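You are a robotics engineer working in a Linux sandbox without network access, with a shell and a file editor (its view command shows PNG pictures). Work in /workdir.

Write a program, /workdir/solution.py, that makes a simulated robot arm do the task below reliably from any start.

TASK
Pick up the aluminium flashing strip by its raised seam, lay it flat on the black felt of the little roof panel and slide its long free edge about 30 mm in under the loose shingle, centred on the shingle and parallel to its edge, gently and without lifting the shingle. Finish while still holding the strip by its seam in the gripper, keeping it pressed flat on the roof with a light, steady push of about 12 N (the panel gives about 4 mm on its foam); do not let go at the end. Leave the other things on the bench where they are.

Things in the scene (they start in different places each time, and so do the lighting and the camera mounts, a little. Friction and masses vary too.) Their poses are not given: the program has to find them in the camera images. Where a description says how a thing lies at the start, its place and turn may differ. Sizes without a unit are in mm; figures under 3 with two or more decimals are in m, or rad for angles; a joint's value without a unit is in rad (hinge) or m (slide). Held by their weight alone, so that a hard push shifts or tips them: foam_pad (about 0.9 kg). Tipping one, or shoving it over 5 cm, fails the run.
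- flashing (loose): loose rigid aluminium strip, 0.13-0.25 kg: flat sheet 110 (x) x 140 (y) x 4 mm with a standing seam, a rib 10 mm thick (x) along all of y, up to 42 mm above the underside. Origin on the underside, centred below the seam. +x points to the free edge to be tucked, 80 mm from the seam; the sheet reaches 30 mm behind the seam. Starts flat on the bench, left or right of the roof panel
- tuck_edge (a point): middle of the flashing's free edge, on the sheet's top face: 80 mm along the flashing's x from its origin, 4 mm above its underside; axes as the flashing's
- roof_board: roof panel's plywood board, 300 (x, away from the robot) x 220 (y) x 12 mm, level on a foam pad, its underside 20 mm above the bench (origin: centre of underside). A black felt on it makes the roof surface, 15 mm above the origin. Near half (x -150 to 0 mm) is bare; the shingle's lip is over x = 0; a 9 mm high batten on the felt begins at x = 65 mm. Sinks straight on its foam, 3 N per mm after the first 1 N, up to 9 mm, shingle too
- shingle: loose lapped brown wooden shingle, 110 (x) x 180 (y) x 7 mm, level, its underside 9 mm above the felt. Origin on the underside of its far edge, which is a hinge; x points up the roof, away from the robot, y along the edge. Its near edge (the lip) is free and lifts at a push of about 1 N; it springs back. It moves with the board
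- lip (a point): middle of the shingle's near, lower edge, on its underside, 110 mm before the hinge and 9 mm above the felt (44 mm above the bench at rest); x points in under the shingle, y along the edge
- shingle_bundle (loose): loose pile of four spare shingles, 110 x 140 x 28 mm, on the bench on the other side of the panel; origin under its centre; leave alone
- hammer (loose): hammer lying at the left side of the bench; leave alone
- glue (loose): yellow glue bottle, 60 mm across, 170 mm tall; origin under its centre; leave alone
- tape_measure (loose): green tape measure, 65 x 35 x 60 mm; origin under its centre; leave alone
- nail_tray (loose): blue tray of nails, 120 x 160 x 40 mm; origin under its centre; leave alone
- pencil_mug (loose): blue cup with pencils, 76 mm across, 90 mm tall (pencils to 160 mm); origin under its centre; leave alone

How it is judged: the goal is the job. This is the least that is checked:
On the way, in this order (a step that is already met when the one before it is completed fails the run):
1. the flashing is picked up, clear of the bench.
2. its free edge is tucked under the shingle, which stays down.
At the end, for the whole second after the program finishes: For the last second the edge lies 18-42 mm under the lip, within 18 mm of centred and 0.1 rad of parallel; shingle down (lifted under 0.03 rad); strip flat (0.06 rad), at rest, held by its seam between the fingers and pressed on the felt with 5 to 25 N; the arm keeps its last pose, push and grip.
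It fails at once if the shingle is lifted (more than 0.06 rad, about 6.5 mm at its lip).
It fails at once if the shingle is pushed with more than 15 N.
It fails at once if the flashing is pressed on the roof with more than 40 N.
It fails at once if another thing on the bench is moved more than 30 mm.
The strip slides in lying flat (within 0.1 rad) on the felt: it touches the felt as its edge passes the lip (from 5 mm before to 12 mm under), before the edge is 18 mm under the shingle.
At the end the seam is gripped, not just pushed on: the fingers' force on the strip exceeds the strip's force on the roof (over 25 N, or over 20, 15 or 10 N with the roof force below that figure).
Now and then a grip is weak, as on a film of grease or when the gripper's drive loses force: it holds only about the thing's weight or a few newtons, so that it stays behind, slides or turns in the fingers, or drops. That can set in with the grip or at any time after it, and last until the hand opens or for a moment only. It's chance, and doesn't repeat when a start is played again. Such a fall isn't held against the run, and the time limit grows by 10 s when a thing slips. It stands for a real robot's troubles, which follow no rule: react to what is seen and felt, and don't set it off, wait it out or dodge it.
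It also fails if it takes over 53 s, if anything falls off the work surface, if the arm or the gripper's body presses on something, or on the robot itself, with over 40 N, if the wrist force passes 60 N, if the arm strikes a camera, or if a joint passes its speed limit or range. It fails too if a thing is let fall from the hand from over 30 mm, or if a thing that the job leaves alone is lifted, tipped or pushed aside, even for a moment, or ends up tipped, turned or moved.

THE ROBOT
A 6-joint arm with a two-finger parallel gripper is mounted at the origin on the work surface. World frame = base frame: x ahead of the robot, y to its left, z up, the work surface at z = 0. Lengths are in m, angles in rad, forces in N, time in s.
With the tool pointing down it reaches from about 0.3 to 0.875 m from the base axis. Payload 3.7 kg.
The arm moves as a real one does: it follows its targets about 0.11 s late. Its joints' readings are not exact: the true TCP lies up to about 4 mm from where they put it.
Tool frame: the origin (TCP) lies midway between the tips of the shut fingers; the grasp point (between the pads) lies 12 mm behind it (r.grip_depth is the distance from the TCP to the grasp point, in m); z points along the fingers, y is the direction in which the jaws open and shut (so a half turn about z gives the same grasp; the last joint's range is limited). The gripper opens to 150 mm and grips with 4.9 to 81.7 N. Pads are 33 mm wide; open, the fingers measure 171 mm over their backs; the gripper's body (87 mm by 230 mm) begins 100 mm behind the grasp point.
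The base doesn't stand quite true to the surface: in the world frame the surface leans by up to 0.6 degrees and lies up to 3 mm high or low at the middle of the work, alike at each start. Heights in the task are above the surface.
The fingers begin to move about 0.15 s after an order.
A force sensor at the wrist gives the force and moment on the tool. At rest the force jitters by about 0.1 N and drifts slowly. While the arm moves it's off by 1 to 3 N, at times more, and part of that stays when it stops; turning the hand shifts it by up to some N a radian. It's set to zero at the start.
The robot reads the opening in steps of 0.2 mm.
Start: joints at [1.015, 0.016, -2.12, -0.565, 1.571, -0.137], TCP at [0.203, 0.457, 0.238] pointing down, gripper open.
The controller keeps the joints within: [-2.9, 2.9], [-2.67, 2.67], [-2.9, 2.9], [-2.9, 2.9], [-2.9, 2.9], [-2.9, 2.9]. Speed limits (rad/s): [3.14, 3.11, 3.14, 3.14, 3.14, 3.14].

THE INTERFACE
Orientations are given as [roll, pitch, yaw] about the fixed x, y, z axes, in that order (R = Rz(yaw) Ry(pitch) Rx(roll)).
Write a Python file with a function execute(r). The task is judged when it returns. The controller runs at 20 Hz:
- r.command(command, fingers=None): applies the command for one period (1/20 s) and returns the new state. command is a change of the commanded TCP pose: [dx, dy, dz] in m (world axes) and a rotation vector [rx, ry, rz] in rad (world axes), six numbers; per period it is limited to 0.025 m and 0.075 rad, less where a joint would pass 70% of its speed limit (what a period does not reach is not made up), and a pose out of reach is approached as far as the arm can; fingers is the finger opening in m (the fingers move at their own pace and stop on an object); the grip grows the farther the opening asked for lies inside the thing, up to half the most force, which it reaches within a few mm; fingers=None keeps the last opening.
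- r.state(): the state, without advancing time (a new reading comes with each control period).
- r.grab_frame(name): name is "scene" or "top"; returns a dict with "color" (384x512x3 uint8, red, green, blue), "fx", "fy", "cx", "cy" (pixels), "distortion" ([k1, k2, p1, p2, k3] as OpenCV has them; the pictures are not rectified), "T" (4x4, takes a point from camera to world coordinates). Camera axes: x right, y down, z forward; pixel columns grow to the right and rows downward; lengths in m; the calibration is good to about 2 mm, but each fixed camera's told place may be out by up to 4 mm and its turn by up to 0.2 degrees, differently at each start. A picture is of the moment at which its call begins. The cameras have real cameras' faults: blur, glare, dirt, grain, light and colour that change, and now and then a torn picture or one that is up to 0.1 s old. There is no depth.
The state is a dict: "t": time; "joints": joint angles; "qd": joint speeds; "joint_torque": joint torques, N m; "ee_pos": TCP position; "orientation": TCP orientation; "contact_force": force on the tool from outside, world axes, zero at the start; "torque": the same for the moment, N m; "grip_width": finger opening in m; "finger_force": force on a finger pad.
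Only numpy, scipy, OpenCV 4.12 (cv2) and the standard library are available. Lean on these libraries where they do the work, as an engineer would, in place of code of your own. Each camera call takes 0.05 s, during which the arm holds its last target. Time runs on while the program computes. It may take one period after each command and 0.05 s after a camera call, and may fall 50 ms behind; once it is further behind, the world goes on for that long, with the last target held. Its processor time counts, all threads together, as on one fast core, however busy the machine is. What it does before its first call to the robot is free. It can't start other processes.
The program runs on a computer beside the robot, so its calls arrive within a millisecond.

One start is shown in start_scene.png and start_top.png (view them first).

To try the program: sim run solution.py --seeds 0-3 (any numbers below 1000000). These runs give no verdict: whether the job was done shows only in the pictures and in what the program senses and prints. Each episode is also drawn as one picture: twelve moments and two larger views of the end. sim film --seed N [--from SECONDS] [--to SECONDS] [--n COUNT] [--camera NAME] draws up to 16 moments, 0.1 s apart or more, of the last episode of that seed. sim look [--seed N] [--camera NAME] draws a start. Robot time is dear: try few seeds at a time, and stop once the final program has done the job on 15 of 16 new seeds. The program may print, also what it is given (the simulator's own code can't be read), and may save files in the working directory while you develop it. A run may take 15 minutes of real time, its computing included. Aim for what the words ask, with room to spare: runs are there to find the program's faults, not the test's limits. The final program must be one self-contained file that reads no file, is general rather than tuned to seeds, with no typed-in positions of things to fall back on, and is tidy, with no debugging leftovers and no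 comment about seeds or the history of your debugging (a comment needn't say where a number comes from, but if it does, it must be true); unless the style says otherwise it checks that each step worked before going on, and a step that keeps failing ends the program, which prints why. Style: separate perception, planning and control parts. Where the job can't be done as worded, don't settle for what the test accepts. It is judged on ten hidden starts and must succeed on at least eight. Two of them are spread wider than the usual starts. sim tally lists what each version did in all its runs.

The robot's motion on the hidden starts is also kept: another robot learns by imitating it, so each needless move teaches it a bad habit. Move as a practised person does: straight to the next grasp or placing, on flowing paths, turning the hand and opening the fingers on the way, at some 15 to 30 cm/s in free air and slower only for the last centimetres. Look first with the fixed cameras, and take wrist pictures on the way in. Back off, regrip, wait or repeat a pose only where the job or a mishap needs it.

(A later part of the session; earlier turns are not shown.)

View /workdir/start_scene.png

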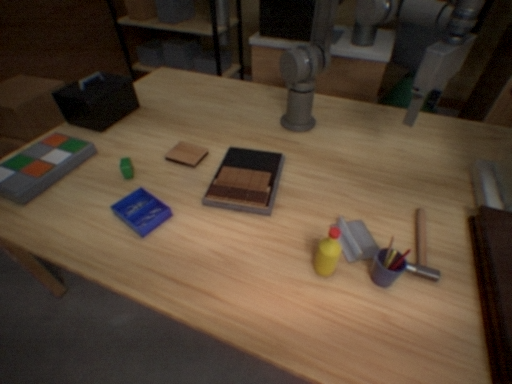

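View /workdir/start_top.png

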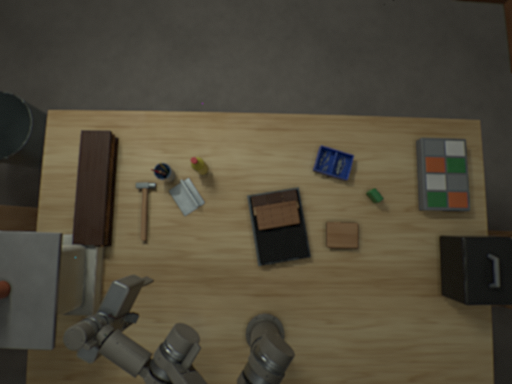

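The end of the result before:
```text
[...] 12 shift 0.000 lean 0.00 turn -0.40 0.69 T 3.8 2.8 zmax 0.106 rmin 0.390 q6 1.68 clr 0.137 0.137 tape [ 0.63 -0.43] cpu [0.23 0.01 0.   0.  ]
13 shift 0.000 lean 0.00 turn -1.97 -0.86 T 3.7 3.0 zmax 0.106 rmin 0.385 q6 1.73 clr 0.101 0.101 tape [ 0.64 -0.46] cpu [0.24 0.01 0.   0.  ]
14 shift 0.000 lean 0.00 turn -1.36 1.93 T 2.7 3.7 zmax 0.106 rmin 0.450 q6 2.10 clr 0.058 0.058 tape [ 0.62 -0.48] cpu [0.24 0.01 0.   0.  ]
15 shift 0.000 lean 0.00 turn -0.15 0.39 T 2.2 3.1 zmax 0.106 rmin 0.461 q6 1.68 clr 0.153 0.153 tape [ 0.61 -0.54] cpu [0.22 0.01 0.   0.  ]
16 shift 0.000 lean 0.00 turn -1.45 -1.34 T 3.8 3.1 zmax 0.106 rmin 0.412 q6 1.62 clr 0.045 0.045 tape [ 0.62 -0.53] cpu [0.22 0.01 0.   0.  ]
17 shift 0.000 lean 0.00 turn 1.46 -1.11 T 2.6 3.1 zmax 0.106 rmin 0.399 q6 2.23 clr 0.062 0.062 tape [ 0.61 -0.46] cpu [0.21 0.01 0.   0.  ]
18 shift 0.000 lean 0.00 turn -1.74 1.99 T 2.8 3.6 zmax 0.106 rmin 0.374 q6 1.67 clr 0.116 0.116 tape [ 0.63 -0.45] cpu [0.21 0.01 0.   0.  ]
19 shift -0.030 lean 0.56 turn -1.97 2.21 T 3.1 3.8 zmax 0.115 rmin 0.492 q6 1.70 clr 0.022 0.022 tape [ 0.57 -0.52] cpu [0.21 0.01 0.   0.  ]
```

```bash
cd /workdir; sim run dev.py --seeds 0-3; ls pics
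```

```text
seed 0: ran (15.42 s, 0.17 s of it while the program computed)
  peaks (forces smoothed over 0.04 s; joint_speed as a share of its limit): {'wrist_N': 10.39, 'joint_speed': 0.21}
  printed:
    grasp [0.    0.    0.015] [3.14 0.   1.57] [ 0.55842621 -0.17045518  0.        ] -0.5010228393575216 [0.59354005 0.08503766 0.        ] -0.19558367312574326
    tare -1.3130721443085485 contact z -0.0006426733501889575
    rel [-109.62576697   -1.98306492   33.343622  ] [-0.00018042 -0.00081504 -0.00055488] kin [-107.7377687     0.1666444    33.34593348] (0.8122289776802063, 0.9450300648335096)
    BATTEN true edge at landing -30.2  vision -29.6  kin -27.7
    log 6301 [('approach', 0.47), ('close', 4.12), ('carry', 4.92), ('touch', 7.57), ('slide', 8.27), ('batten', 10.17), ('back', 12.22)]
seed 1: ran (16.52 s, 0.17 s of it while the program computed)
  peaks (forces smoothed over 0.04 s; joint_speed as a share of its limit): {'wrist_N': 10.0, 'joint_speed': 0.32}
  printed:
    grasp [0.    0.    0.015] [ 3.14  0.   -1.57] [ 4.62140127e-01 -4.46361364e-01  8.67361738e-19] 0.6749571103100632 [ 0.59444517 -0.01473291  0.        ] 0.1800715535354668
    tare -2.203583468156218 contact z -0.0013683054065485867
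    rel [-107.30128868   -0.50443476   32.85596419] [-0.02655272 -0.00076455  0.00925147] kin [-1.07708805e+02  1.29503413e-02  3.28556728e+01] (0.8412961959838867, 1.0869740853391343)
    BATTEN true edge at landing -28.0  vision -27.3  kin -27.7
    log 1349 [('approach', 0.47), ('close', 4.97), ('carry', 5.77), ('touch', 8.87), ('slide', 9.57), ('batten', 11.47), ('back', 13.32)]
seed 2: ran (15.47 s, 0.17 s of it while the program computed)
  peaks (forces smoothed over 0.04 s; joint_speed as a share of its limit): {'wrist_N': 10.17, 'joint_speed': 0.24}
  printed:
    grasp [0.    0.    0.015] [3.14 0.   1.57] [ 0.46676295 -0.20809161  0.        ] -0.5529612847168859 [0.5837135  0.03280498 0.        ] -0.1661996263144658
    tare -1.7608644335193553 contact z -0.0018084127071794284
    rel [-105.35166006   -2.69485973   32.85471156] [-0.01284418 -0.00157672 -0.00229593] kin [-107.72438579    0.14833448   32.85148542] (0.8691576719284058, 1.0196966880180107)
    BATTEN true edge at landing -31.1  vision -25.4  kin -27.7
    log 8818 [('approach', 0.47), ('close', 4.12), ('carry', 4.92), ('touch', 7.53), ('slide', 8.22), ('batten', 10.12), ('back', 12.28)]
seed 3: ran (16.82 s, 0.17 s of it while the program computed)
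  peaks (forces smoothed over 0.04 s; joint_speed as a share of its limit): {'wrist_N': 9.73, 'joint_speed': 0.55}
  printed:
    grasp [0.    0.    0.015] [ 3.14  0.   -1.57] [ 5.63655054e-01 -4.24852002e-01  8.67361738e-19] 1.7896071863119483 [0.55755162 0.04048014 0.        ] 0.025698361988723578
    tare -2.295330403357034 contact z -0.0018347133791478537
    rel [-104.6485197    -0.2751516    32.56497273] [-0.02030238 -0.00046679 -0.00064664] kin [-107.71769063    0.14515807   32.56294747] (0.7881724834442139, 0.9749617737225891)
    BATTEN true edge at landing -29.2  vision -24.6  kin -27.7
    log 7776 [('approach', 0.47), ('close', 4.92), ('carry', 5.72), ('touch', 9.07), ('slide', 9.77), ('batten', 11.67), ('back', 13.62)]
seed 0 drawn, picture: /workdir/pics/film_24_0.png
seed 1 drawn, picture: /workdir/pics/film_24_1.png
seed 2 drawn, picture: /workdir/pics/film_24_2.png
seed 3 drawn, picture: /workdir/pics/film_24_3.png
4 run
all_scene.png
all_top.png
film_24_0.png
film_24_1.png
film_24_2.png
film_24_3.png
look_1.png
m.png
o0.png
o1.png
p.png
s.png
```

View /workdir/pics/film_24_2.png

```bash
cd /workdir; cat > lg.py <<'E'
import pickle,sys,numpy as np
np.set_printoptions(suppress=True,linewidth=200)
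s0,log,fr,marks=pickle.load(open('data/r_%s.pkl'%sys.argv[1],'rb'))
a,b=float(sys.argv[2]),float(sys.argv[3]);st=int(sys.argv[4]) if len(sys.argv)>4 else 1
p=s0['ee_pos'].copy();M={i:n for n,i,t in marks}
for i,(c,f,s) in enumerate(log):
    p=p+c[:3]
    if a<=s['t']<=b and (i%st==0 or i in M): print('%.2f'%s['t'],(s['ee_pos']*1e3).round(1),'err',((p-s['ee_pos'])*1e3).round(1),'F',s['contact_force'].round(1),'M',s['torque'].round(2),'w %.1f ff %.1f'%(s['grip_width']*1e3,s['finger_force']),M.get(i,''))
E
python3 lg.py 8818 0 3.8 4;python3 lg.py 8818 3.8 8.6; python3 lg.py 8818 8.6 11.7 3;  python3 lg.py 8818 11.7 12.6;python3 lg.py 8818 12.6 15 3
```

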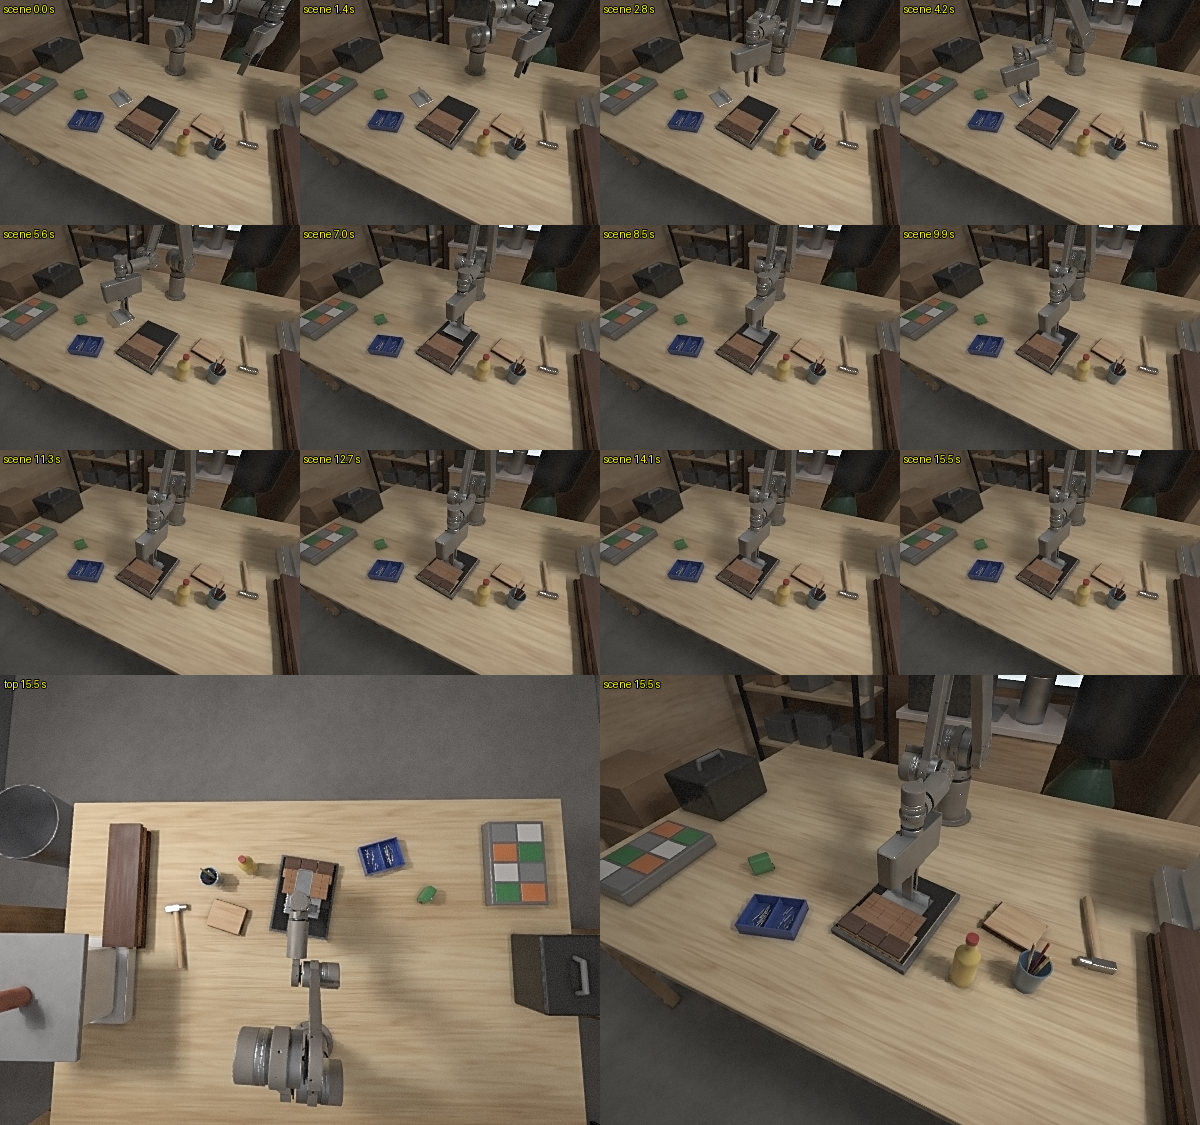

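```text
0.53 [203.2 456.6 238.4] err [-0.   0.  -0.1] F [-0.1 -0.2  0. ] M [0.01 0.01 0.  ] w 149.9 ff 0.0 approach
0.72 [204.9 454.9 238.5] err [ 4.9 -8.2 -2.3] F [-0.6  0.6  0.5] M [0.08 0.04 0.  ] w 139.0 ff 0.0 
0.93 [218.7 433.1 233.7] err [ 10.5 -16.6  -3.5] F [-0.6  0.3  1. ] M [ 0.05  0.03 -0.02] w 104.7 ff 0.0 
1.12 [243.6 393.8 226. ] err [ 13.9 -23.   -4.9] F [0.  0.3 0.7] M [ 0.03  0.01 -0.02] w 69.2 ff 0.0 
1.32 [272.2 346.5 216.7] err [ 13.4 -23.3  -5. ] F [-0.3 -1.5 -1.3] M [-0.   -0.02  0.01] w 50.4 ff 0.0 
1.52 [299.5 298.5 207.3] err [ 12.8 -23.6  -5.1] F [ 1.1  0.4 -2.3] M [0. 0. 0.] w 50.0 ff 0.0 
1.73 [325.4 249.9 197.8] err [ 12.1 -24.   -5.2] F [ 0.4 -1.2 -1.1] M [-0.01  0.    0.01] w 50.0 ff 0.0 
1.93 [350.  200.5 189. ] err [ 11.1 -24.5  -6.1] F [-2.4 -0.6  0.7] M [-0.01 -0.01 -0.  ] w 50.0 ff 0.0 
2.12 [372.7 150.3 179.3] err [ 10.2 -24.9  -6.4] F [-0.5  0.8 -0.5] M [-0.01 -0.01 -0.  ] w 50.0 ff 0.0 
2.33 [393.4  99.2 169.2] err [  9.1 -25.3  -6.6] F [ 0.4  0.7 -1.1] M [-0.01 -0.   -0.  ] w 50.0 ff 0.0 
2.52 [411.2  47.3 158.3] err [  8.5 -25.6  -6.4] F [-0.3 -0.9  0.9] M [-0.   -0.01 -0.01] w 50.0 ff 0.0 
2.73 [426.6  -5.3 147. ] err [  7.5 -26.1  -6.7] F [ 1.1  1.6 -1.6] M [-0.02 -0.01  0.01] w 50.0 ff 0.0 
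2.92 [439.4 -58.6 135. ] err [  6.1 -26.3  -7.6] F [-0.8  1.7 -0.3] M [ 0.01 -0.   -0.02] w 50.0 ff 0.0 
3.12 [ 449.7 -112.1  121. ] err [  5.2 -26.1  -9.7] F [ 0.1 -0.3  0.2] M [-0.02  0.    0.  ] w 50.0 ff 0.0 
3.33 [ 458.9 -164.4  101.7] err [  4.2 -22.4 -16. ] F [ 0.6 -1.7  0.5] M [-0.04  0.02  0.01] w 50.0 ff 0.0 
3.52 [ 465.1 -201.2   69.8] err [  1.3  -4.9 -18.3] F [ 1.  -0.6  0.9] M [-0.13 -0.02 -0.01] w 50.0 ff 0.0 
3.73 [ 465.9 -208.4   40.6] err [ 0.8  0.4 -9.3] F [-0.7 -1.   0.2] M [-0.03 -0.01  0.  ] w 50.0 ff 0.0 
3.83 [ 466.2 -208.6   32.3] err [ 0.6  0.6 -7.4] F [-0.1  0.1  0.4] M [ 0.    0.   -0.01] w 50.0 ff 0.0 
3.88 [ 466.4 -208.8   29.1] err [ 0.3  0.7 -7.2] F [-0.4  0.5  0.9] M [-0.02 -0.01 -0.  ] w 50.0 ff 0.0 
3.92 [ 466.7 -208.9   26.1] err [ 0.1  0.8 -6.9] F [0.3 0.6 0.8] M [-0.02  0.   -0.  ] w 50.0 ff 0.0 
3.98 [ 466.8 -208.9   23.2] err [-0.   0.8 -6.1] F [0.2 0.3 0.1] M [-0.02 -0.02 -0.  ] w 50.0 ff 0.0 
4.03 [ 466.7 -208.9   20.4] err [ 0.   0.8 -4.7] F [ 0.6 -0.4 -0.6] M [-0.01 -0.01  0.  ] w 50.0 ff 0.0 
4.08 [ 466.6 -208.8   18. ] err [ 0.2  0.7 -2.9] F [ 0.8 -0.6 -0.8] M [-0.03 -0.   -0.01] w 50.0 ff 0.0 
4.12 [ 466.4 -208.6   16.4] err [ 0.4  0.5 -1.4] F [-0.4 -0.5 -0.1] M [-0.03  0.   -0.02] w 50.0 ff 0.0 
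4.17 [ 466.4 -208.4   15.5] err [ 0.3  0.3 -0.5] F [-0.7 -0.1 -0.1] M [-0.   -0.01  0.01] w 50.0 ff 0.0 close
4.22 [ 466.5 -208.4   15.4] err [ 0.2  0.3 -0.4] F [ 0.1 -0.1  0. ] M [-0.02  0.   -0.02] w 50.0 ff 0.0 
4.28 [ 466.7 -208.3   15.5] err [ 0.   0.2 -0.5] F [ 0.1 -0.1  0.3] M [-0.02 -0.02  0.  ] w 50.0 ff 0.0 
4.33 [ 466.9 -208.3   15.5] err [-0.1  0.2 -0.5] F [ 0.  -0.2  0.1] M [-0.02 -0.01  0.01] w 46.3 ff 0.0 
4.38 [ 466.9 -208.2   15.5] err [-0.1  0.1 -0.5] F [-0.2 -0.1  0.2] M [-0.02  0.02 -0.01] w 39.0 ff 0.0 
4.42 [ 466.9 -208.1   15.5] err [-0.1  0.  -0.5] F [-0.3 -0.2  0.4] M [-0.01  0.01  0.  ] w 30.8 ff 0.0 
4.47 [ 467.  -208.1   15.6] err [-0.2  0.  -0.6] F [-0.2  0.   0.4] M [-0.01  0.02  0.  ] w 22.1 ff 0.0 
4.53 [ 467.  -208.1   15.6] err [-0.2  0.  -0.6] F [ 0.5 -0.5  0.3] M [-0.13 -0.23  0.01] w 13.3 ff 0.7 
4.58 [ 467.1 -208.1   15.6] err [-0.3  0.  -0.6] F [-0.2 -0.1  1.7] M [-0.2  -0.08 -0.03] w 9.8 ff 40.8 
4.62 [ 467.1 -208.1   15.7] err [-0.3  0.  -0.7] F [-0.6 -0.1  1.5] M [-0.12  0.01 -0.03] w 9.8 ff 40.8 
4.67 [ 467.1 -208.1   15.7] err [-0.3  0.  -0.7] F [-0.7 -0.2  1.7] M [-0.12 -0.   -0.03] w 9.8 ff 40.8 
4.72 [ 467.1 -208.1   15.7] err [-0.3  0.  -0.7] F [-0.7 -0.2  1.7] M [-0.13  0.01 -0.03] w 9.8 ff 40.8 
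4.78 [ 467.1 -208.1   15.6] err [-0.3  0.  -0.6] F [-0.3 -0.1  1.8] M [-0.14 -0.01 -0.03] w 9.8 ff 40.8 
4.83 [ 467.1 -208.1   15.6] err [-0.3  0.  -0.6] F [-0.9  0.2  3.1] M [-0.12  0.03 -0.02] w 9.8 ff 40.8 
4.88 [ 467.1 -208.1   15.6] err [-0.3  0.  -0.6] F [-1.5  0.2  4.8] M [-0.06  0.17 -0.01] w 9.8 ff 40.8 
4.92 [ 467.1 -208.1   15.6] err [-0.3  0.  -0.6] F [-1.7  0.3  4.9] M [-0.05  0.16 -0.03] w 9.8 ff 40.8 
4.97 [ 467.1 -208.1   15.6] err [-0.3  0.  -0.6] F [-1.7  0.3  4.8] M [-0.03  0.17 -0.03] w 9.8 ff 40.8 carry
5.03 [ 467.1 -208.1   15.6] err [-0.3  0.  -0.3] F [-1.4  0.2  4.8] M [-0.04  0.17 -0.01] w 9.8 ff 40.8 
5.08 [ 467.1 -208.1   15.6] err [-0.3  0.   0.8] F [-1.7  0.5  4.9] M [-0.05  0.18 -0.02] w 9.8 ff 40.8 
5.12 [ 467.  -208.    15.6] err [-0.2 -0.1  3.5] F [ 1.4 -1.4  1.8] M [-0.36 -0.49 -0.  ] w 9.8 ff 40.8 
5.17 [ 466.2 -207.6   16. ] err [ 0.6 -0.5  7.5] F [ 0.6 -0.7 -1.3] M [-0.14 -0.22  0.01] w 9.8 ff 40.8 
5.22 [ 465.  -206.8   17.6] err [ 1.8 -1.2 12.2] F [ 0.1 -0.1 -4. ] M [-0.    0.03  0.  ] w 9.8 ff 40.8 
5.28 [ 464.3 -206.4   21.5] err [ 2.5 -1.5 16.1] F [ 0.3  0.1 -3.1] M [0.01 0.04 0.  ] w 9.8 ff 40.8 
5.33 [ 464.2 -206.2   27.5] err [ 2.5 -1.2 19.6] F [ 0.7  0.4 -4. ] M [-0.01  0.03 -0.01] w 9.8 ff 40.8 
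5.38 [ 464.4 -206.1   35.4] err [ 2.5 -0.  22.8] F [-0.6  0.9 -4. ] M [-0.02  0.   -0.  ] w 9.8 ff 40.8 
5.42 [ 464.5 -205.5   45. ] err [ 2.4  2.7 24.6] F [-0.7  0.5 -2.9] M [-0.07  0.04  0.01] w 9.8 ff 40.8 
5.47 [ 465.  -204.    55.9] err [ 2.3  7.8 23.5] F [-0.2 -1.9 -3. ] M [-0.12  0.03 -0.01] w 9.8 ff 40.8 
5.53 [ 465.9 -200.7   67.4] err [ 1.8 14.8 19.4] F [-2.6 -1.9 -1.3] M [-0.19  0.04  0.  ] w 9.8 ff 40.8 
5.58 [ 467.1 -194.6   78.1] err [ 1.1 21.9 13.8] F [-1.9 -0.1 -0.6] M [-0.18  0.1  -0.02] w 9.8 ff 40.8 
5.62 [ 468.6 -185.4   86.8] err [ 0.1 26.7  8.5] F [-0.3 -1.2 -0.1] M [-0.19  0.01 -0.02] w 9.8 ff 40.8 
5.67 [ 469.7 -173.3   92.9] err [-0.4 28.8  4.8] F [ 1.3 -1.7 -1.8] M [-0.12  0.   -0.02] w 9.8 ff 40.8 
5.72 [ 470.2 -159.4   96.5] err [-0.3 29.1  2.9] F [ 1.2 -1.5  0.1] M [-0.02  0.04 -0.  ] w 9.8 ff 40.8 
5.78 [ 470.3 -144.9   98.6] err [ 0.2 28.7  2.1] F [ 0.4 -1.3 -0. ] M [0.01 0.05 0.01] w 9.8 ff 40.8 
5.83 [ 470.4 -130.4  100. ] err [ 0.6 28.3  1.9] F [ 0.2  0.4 -2.5] M [ 0.03  0.05 -0.01] w 9.8 ff 40.8 
5.88 [ 470.7 -116.   101. ] err [ 0.9 28.   1.8] F [ 1.  -2.9 -1.5] M [0.01 0.03 0.  ] w 9.8 ff 40.8 
5.92 [ 471.1 -101.8  101.9] err [ 1.  27.9  1.9] F [-0.9 -2.4 -1.4] M [0.01 0.02 0.01] w 9.8 ff 40.8 
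5.97 [471.6 -87.6 102.8] err [ 1.1 27.8  1.9] F [-0.6  1.1 -2.8] M [0.   0.02 0.01] w 9.8 ff 40.8 
6.03 [472.1 -73.4 103.6] err [ 1.2 27.8  1.9] F [-0.6  0.5 -0.7] M [ 0.01  0.01 -0.02] w 9.8 ff 40.8 
6.08 [472.7 -59.3 104.5] err [ 1.2 27.9  1.7] F [-2.1 -0.2 -0.1] M [ 0.01  0.03 -0.  ] w 9.8 ff 40.8 
6.12 [473.3 -45.2 105.3] err [ 1.2 28.   1.2] F [ 0.2 -0.1 -1.5] M [-0.01  0.04  0.01] w 9.8 ff 40.8 
6.17 [473.9 -31.1 105.9] err [ 1.1 27.8  0.4] F [ 0.2  1.  -1.2] M [ 0.01  0.03 -0.01] w 9.8 ff 40.8 
6.22 [474.6 -17.  106.3] err [ 1.  27.  -0.8] F [-0.4 -0.1 -1.7] M [ 0.03 -0.    0.01] w 9.8 ff 40.8 
6.28 [474.8  -3.1 106.1] err [ 1.2 24.9 -2.3] F [ 0.3 -2.5 -1.3] M [ 0.05 -0.06  0.01] w 9.8 ff 40.8 
6.33 [474.9  10.  105.3] err [ 1.6 21.3 -4.3] F [-0.3  1.7 -1.8] M [ 0.11  0.04 -0.02] w 9.8 ff 40.8 
6.38 [475.4  21.5 103.9] err [ 1.3 16.6 -6.6] F [-0.3  2.3 -2.1] M [ 0.14  0.05 -0.  ] w 9.8 ff 40.8 
6.42 [476.2  31.  101.6] err [ 0.6 11.8 -8.7] F [ 0.4  0.8 -2. ] M [0.16 0.02 0.01] w 9.8 ff 40.8 
6.47 [477.   38.   98.4] err [ 0.   7.6 -9.9] F [ 1.2  2.2 -0.4] M [ 0.16  0.01 -0.  ] w 9.8 ff 40.8 
6.53 [477.2  42.9  94.1] err [-0.1  4.5 -9.9] F [ 1.4 -0.1 -2.3] M [ 0.12  0.01 -0.  ] w 9.8 ff 40.8 
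6.58 [476.9  46.   89.3] err [ 0.2  2.4 -8.8] F [ 0.9  0.3 -3.3] M [0.08 0.04 0.01] w 9.8 ff 40.8 
6.62 [476.6  47.9  84.7] err [ 0.5  1.1 -7.3] F [-0.5 -0.7 -2.5] M [0.05 0.05 0.01] w 9.8 ff 40.8 
6.67 [476.3  49.   80.7] err [ 0.8  0.5 -5.8] F [-0.5 -0.  -3.3] M [ 0.04  0.06 -0.  ] w 9.8 ff 40.8 
6.72 [476.3  49.6  77.4] err [ 0.8  0.2 -4.8] F [ 0.7  1.  -2.9] M [0.02 0.05 0.02] w 9.8 ff 40.8 
6.78 [476.5  49.8  74.8] err [ 0.6  0.2 -4.2] F [ 0.5  0.7 -2.6] M [0.01 0.03 0.  ] w 9.8 ff 40.8 
6.83 [476.8  49.9  72.7] err [ 0.4  0.2 -3.9] F [ 0.9  0.1 -1.7] M [-0.    0.04  0.02] w 9.8 ff 40.8 
6.88 [477.1  50.   70.9] err [ 0.1  0.2 -3.8] F [ 0.4 -0.4 -0.9] M [-0.01  0.03  0.  ] w 9.8 ff 40.8 
6.92 [477.2  50.1  69.2] err [-0.1  0.2 -3.9] F [ 0.5  0.  -1. ] M [ 0.    0.02 -0.02] w 9.8 ff 40.8 
6.97 [477.4  50.2  67.5] err [-0.2  0.2 -3.9] F [-0.3 -0.5 -2.1] M [-0.    0.03  0.01] w 9.8 ff 40.8 
7.03 [477.5  50.3  65.8] err [-0.3  0.2 -4. ] F [ 0.3  0.6 -2. ] M [ 0.01  0.03 -0.  ] w 9.8 ff 40.8 
7.08 [477.5  50.4  64. ] err [-0.3  0.1 -4. ] F [ 0.3  0.2 -2. ] M [-0.01  0.05 -0.01] w 9.8 ff 40.8 
7.12 [477.4  50.5  62.2] err [-0.2  0.1 -3.9] F [ 0.8 -0.  -1.7] M [-0.    0.05 -0.01] w 9.8 ff 40.8 
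7.17 [477.4  50.6  60.4] err [-0.2  0.  -3.9] F [ 0.6  0.1 -1.9] M [0.02 0.02 0.01] w 9.8 ff 40.8 
7.22 [477.4  50.6  58.6] err [-0.2 -0.  -3.8] F [-0.1  0.1 -1.8] M [0.   0.03 0.01] w 9.8 ff 40.8 
7.28 [477.4  50.7  56.8] err [-0.2 -0.  -3.7] F [ 0.1 -0.8 -0.9] M [-0.01  0.03 -0.  ] w 9.8 ff 40.8 
7.33 [477.4  50.7  55. ] err [-0.2 -0.1 -3.7] F [-0.6 -0.1 -2. ] M [-0.01  0.05 -0.  ] w 9.8 ff 40.8 
7.38 [477.3  50.7  53.3] err [-0.1 -0.1 -3.7] F [-0.3  0.2 -1.6] M [-0.    0.02  0.02] w 9.8 ff 40.8 
7.42 [477.3  50.8  51.5] err [-0.1 -0.1 -3.6] F [-0.3 -0.8 -2.1] M [0.01 0.03 0.02] w 9.8 ff 40.8 
7.47 [477.3  50.8  49.7] err [-0.1 -0.1 -3.6] F [-1.8 -1.   0.8] M [-0.02  0.31  0.03] w 9.8 ff 40.8 
7.53 [477.5  50.8  48.2] err [-0.3 -0.1 -3.7] F [-4.8 -0.3  7.2] M [0.1  1.12 0.08] w 9.8 ff 40.8 
7.58 [477.5  50.8  46.7] err [-0.3 -0.1  0.5] F [-4.8 -1.1  9.8] M [0.02 1.03 0.06] w 9.8 ff 40.8 touch
7.62 [477.5  50.8  46.3] err [-0.3 -0.1  1.1] F [-3.4 -1.1  9.1] M [-0.01  0.6   0.07] w 9.8 ff 40.8 
7.67 [477.5  50.8  46.7] err [-0.3 -0.1  0.9] F [-3.9 -1.3  8. ] M [0.02 0.8  0.05] w 9.8 ff 40.8 
7.72 [477.5  50.8  47.2] err [-0.3 -0.1  0.5] F [-3.2 -1.3  6.3] M [-0.01  0.62  0.07] w 9.8 ff 40.8 
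7.78 [477.5  50.8  47.6] err [-0.3 -0.1  0.2] F [-2.4 -0.8  5.6] M [0.02 0.45 0.06] w 9.8 ff 40.8 
7.83 [477.5  50.8  47.8] err [-0.3 -0.1  0. ] F [-2.5 -1.   5.4] M [0.   0.43 0.06] w 9.8 ff 40.8 
7.88 [477.5  50.7  47.9] err [-0.3 -0.1 -0. ] F [-2.3 -1.1  5.3] M [0.01 0.4  0.08] w 9.8 ff 40.8 
7.92 [477.5  50.8  47.8] err [-0.3 -0.1 -0. ] F [-2.2 -0.9  5.2] M [0.01 0.37 0.07] w 9.8 ff 40.8 
7.97 [477.5  50.8  47.9] err [-0.3 -0.1 -0. ] F [-2.1 -1.   5.4] M [0.02 0.37 0.07] w 9.8 ff 40.8 
8.03 [477.5  50.8  47.8] err [-0.3 -0.1 -0. ] F [-2.1 -1.   5.3] M [0.02 0.36 0.07] w 9.8 ff 40.8 
8.07 [477.5  50.8  47.9] err [-0.3 -0.1 -0. ] F [-2.2 -1.   5.4] M [0.01 0.36 0.07] w 9.8 ff 40.8 
8.28 [477.5  50.7  47.8] err [ 1.7 -0.4  0. ] F [-3.1 -1.2  5.6] M [0.03 0.57 0.07] w 9.8 ff 40.8 slide
8.32 [477.6  50.8  47.7] err [ 3.5 -0.8  0.2] F [-5.3 -0.4  5.3] M [0.12 1.   0.06] w 9.8 ff 40.8 
8.38 [478.7  50.7  47.9] err [ 4.4 -1.1  0. ] F [-5.1  0.   4.4] M [0.2  0.84 0.09] w 9.8 ff 40.8 
8.43 [480.7  50.7  48.2] err [ 4.4 -1.3 -0.3] F [-3.5 -0.8  4.3] M [0.2  0.77 0.09] w 9.8 ff 40.8 
8.47 [482.9  50.5  48.3] err [ 4.1 -1.5 -0.5] F [-2.8 -0.6  4.3] M [0.27 0.74 0.1 ] w 9.8 ff 40.8 
8.53 [485.2  50.2  48.3] err [ 3.8 -1.6 -0.6] F [-2.9  0.2  4. ] M [0.34 0.73 0.1 ] w 9.8 ff 40.8 
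8.57 [487.3  49.8  48.3] err [ 3.7 -1.5 -0.6] F [-2.8  0.   1.6] M [ 0.1   0.54 -0.01] w 10.0 ff 23.7 
8.62 [489.3  49.4  48.1] err [ 3.7 -1.4 -0.6] F [-2.2  0.2  0.9] M [ 0.09  0.41 -0.  ] w 10.0 ff 14.0 
8.78 [495.1  48.   47.4] err [ 3.8 -1.  -0.6] F [-2.5 -0.1  1.2] M [0.07 0.39 0.01] w 10.0 ff 13.1 
8.93 [501.1  46.9  46.8] err [ 3.8 -0.8 -0.5] F [-2.6  0.6  1.1] M [ 0.07  0.39 -0.02] w 10.0 ff 13.1 
9.07 [507.   45.8  46.2] err [ 3.7 -0.8 -0.6] F [-2.7 -0.   1.4] M [0.05 0.38 0.01] w 10.0 ff 13.1 
9.22 [512.9  44.8  45.6] err [ 3.7 -0.8 -0.6] F [-1.7  0.3  0.1] M [ 0.05  0.4  -0.01] w 10.0 ff 13.1 
9.38 [518.9  43.8  45. ] err [ 3.7 -0.8 -0.7] F [-2.5  0.2  2.1] M [ 0.04  0.42 -0.01] w 9.8 ff 40.8 
9.53 [524.8  42.9  44.5] err [ 3.7 -0.8 -0.5] F [-4.1  0.   2.9] M [0.09 0.65 0.  ] w 9.8 ff 40.8 
9.68 [530.7  41.9  44.2] err [ 3.7 -0.8 -0.5] F [-4.1  0.8  4.6] M [ 0.11  0.79 -0.03] w 9.8 ff 40.8 
9.82 [536.6  40.9  44. ] err [ 3.7 -0.8 -0.4] F [-4.4  0.2  4.3] M [ 0.14  0.85 -0.01] w 9.8 ff 40.8 
9.97 [542.5  39.9  43.9] err [ 3.7 -0.8 -0.3] F [-4.8  0.3  5.8] M [0.15 0.93 0.  ] w 9.8 ff 40.8 
10.12 [548.5  38.9  43.9] err [ 3.7 -0.8 -0.3] F [-4.8  0.4  5.1] M [0.14 0.92 0.  ] w 9.8 ff 40.9 
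10.18 [550.4  38.6  43.9] err [ 2.2 -0.5 -0.3] F [-4.6  0.8  5. ] M [ 0.13  0.87 -0.02] w 9.8 ff 40.8 batten
10.28 [553.   38.1  44. ] err [ 0.6 -0.3 -0.4] F [-4.5  0.6  4.8] M [ 0.13  0.9  -0.01] w 9.8 ff 40.8 
10.43 [554.2  37.9  43.7] err [ 1.  -0.3 -0.2] F [-5.4  0.8  5.4] M [0.12 0.96 0.01] w 9.8 ff 40.9 
10.57 [555.7  37.7  43.8] err [ 0.9 -0.3 -0.3] F [-5.   0.9  5.1] M [ 0.14  0.95 -0.01] w 9.8 ff 40.9 
10.72 [557.1  37.4  43.8] err [ 0.9 -0.3 -0.3] F [-4.9  1.3  5.3] M [ 0.12  0.94 -0.03] w 9.8 ff 40.9 
10.88 [558.6  37.2  43.8] err [ 0.9 -0.3 -0.2] F [-5.4  0.7  5.6] M [ 0.13  0.95 -0.02] w 9.8 ff 40.9 
11.03 [560.1  36.9  43.8] err [ 0.9 -0.3 -0.2] F [-5.1  0.8  5.6] M [ 0.14  0.92 -0.02] w 9.8 ff 40.9 
11.18 [561.6  36.7  43.9] err [ 0.9 -0.3 -0.2] F [-5.1  0.9  5.2] M [ 0.14  0.91 -0.02] w 9.8 ff 40.9 
11.32 [563.1  36.4  43.9] err [ 0.9 -0.3 -0.2] F [-5.3  0.7  5.1] M [ 0.12  0.91 -0.03] w 9.8 ff 40.9 
11.47 [564.5  36.2  43.9] err [ 1.  -0.3 -0.2] F [-5.2  0.6  5.4] M [ 0.13  0.91 -0.01] w 9.8 ff 40.9 
11.62 [566.   35.9  43.9] err [ 0.9 -0.3 -0.3] F [-4.6  0.9  4.8] M [ 0.13  0.89 -0.02] w 9.8 ff 40.9 
11.72 [567.   35.8  43.8] err [ 0.9 -0.3 -0.3] F [-4.9  0.9  5.5] M [ 0.13  0.92 -0.02] w 9.8 ff 40.9 
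11.78 [567.5  35.7  43.8] err [ 1.  -0.3 -0.2] F [-5.   0.9  5.4] M [ 0.14  0.92 -0.01] w 9.8 ff 40.9 
11.82 [568.   35.6  43.8] err [ 0.9 -0.3 -0.3] F [-5.   0.5  5.4] M [ 0.13  0.92 -0.01] w 9.8 ff 40.9 
11.88 [568.5  35.5  43.8] err [ 0.9 -0.3 -0.2] F [-4.7  0.7  5.4] M [ 0.13  0.92 -0.02] w 9.8 ff 40.9 
11.93 [569.   35.4  43.9] err [ 0.9 -0.3 -0.3] F [-4.8  0.7  5.4] M [ 0.12  0.89 -0.03] w 9.8 ff 40.9 
11.97 [569.5  35.3  43.8] err [ 0.9 -0.3 -0.2] F [-4.6  0.9  5.5] M [ 0.13  0.9  -0.02] w 9.8 ff 40.9 
12.03 [570.   35.2  43.9] err [ 0.9 -0.3 -0.2] F [-4.9  0.8  5.1] M [ 0.11  0.91 -0.01] w 9.8 ff 40.9 
12.07 [570.5  35.2  43.9] err [ 0.9 -0.3 -0.3] F [-4.8  1.   5. ] M [ 0.13  0.91 -0.03] w 9.8 ff 40.9 
12.12 [570.9  35.1  43.9] err [ 0.9 -0.3 -0.3] F [-4.6  0.7  4.8] M [ 0.12  0.9  -0.01] w 9.8 ff 40.9 
12.18 [571.4  35.   43.8] err [ 1.  -0.3 -0.3] F [-4.7  1.1  4.9] M [ 0.11  0.91 -0.  ] w 9.8 ff 40.9 
12.22 [571.9  34.9  43.9] err [ 0.9 -0.3 -0.3] F [-4.4  0.4  5.1] M [ 0.13  0.9  -0.02] w 9.8 ff 40.9 
12.28 [572.3  34.9  43.7] err [ 1.1 -0.3 -0.2] F [-8.2  0.3  6.2] M [0.11 1.73 0.07] w 9.8 ff 40.9 
12.32 [572.3  34.9  43.4] err [-0.9  0.   0.2] F [-8.5  0.8  6.3] M [0.15 1.72 0.08] w 9.8 ff 40.9 back
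12.38 [572.2  34.8  43.4] err [-2.8  0.4  0.2] F [-2.7  0.7  6. ] M [0.09 0.36 0.09] w 9.8 ff 40.9 
12.43 [572.2  34.8  43.8] err [-4.8  0.7 -0.1] F [3.2 0.7 4.2] M [-0.   -0.93  0.1 ] w 9.8 ff 40.8 
12.47 [571.6  34.9  44.3] err [-6.1  1.  -0.6] F [ 4.6 -0.8  4. ] M [-0.12 -1.05  0.04] w 9.8 ff 40.8 
12.53 [569.6  35.   44.3] err [-6.1  1.2 -0.7] F [ 4.9 -1.1  3.6] M [-0.14 -1.04  0.04] w 9.8 ff 40.8 
12.57 [567.2  35.1  44.2] err [-5.7  1.4 -0.7] F [ 5.1 -0.4  3.7] M [-0.13 -1.13  0.02] w 9.8 ff 40.8 
12.68 [562.6  35.7  44.1] err [-5.   1.5 -0.6] F [ 4.6 -1.   5. ] M [-0.25 -1.22  0.  ] w 9.8 ff 40.8 
12.82 [556.2  37.   44. ] err [-4.6  1.1 -0.6] F [ 5.2 -0.4  5.4] M [-0.28 -1.28  0.01] w 9.8 ff 40.8 
12.97 [550.1  38.4  43.9] err [-4.3  0.8 -0.5] F [ 5.2 -1.2  5.1] M [-0.28 -1.36  0.02] w 9.8 ff 40.8 
13.12 [544.1  39.5  43.9] err [-4.3  0.7 -0.5] F [ 5.4 -0.5  5.6] M [-0.24 -1.35  0.03] w 9.8 ff 40.8 
13.28 [538.8  40.4  43.8] err [-0.9  0.1 -0.9] F [ 4.9 -0.1  5.7] M [-0.25 -1.38 -0.  ] w 9.8 ff 40.8 
13.43 [538.2  40.5  43.8] err [-0.4 -0.  -1.6] F [ 3.4 -1.1  5.5] M [-0.26 -0.9   0.02] w 9.8 ff 40.8 
13.57 [538.3  40.5  43.4] err [-0.4 -0.  -1.9] F [ 2.3 -1.1  6.7] M [-0.27 -0.63  0.02] w 9.8 ff 40.8 
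13.72 [538.3  40.5  42.9] err [-0.4 -0.  -1.8] F [ 1.4 -1.1  8.1] M [-0.28 -0.39  0.04] w 9.8 ff 40.8 
13.88 [538.2  40.5  42.6] err [-0.4 -0.  -1.7] F [ 0.8 -1.   9. ] M [-0.27 -0.25  0.04] w 9.8 ff 40.8 
14.03 [538.3  40.5  42.4] err [-0.4 -0.  -1.7] F [ 0.5 -1.   9.5] M [-0.27 -0.17  0.02] w 9.8 ff 40.8 
14.18 [538.3  40.5  42.3] err [-0.4 -0.  -1.7] F [ 0.3 -1.  10. ] M [-0.28 -0.11  0.02] w 9.8 ff 40.8
```

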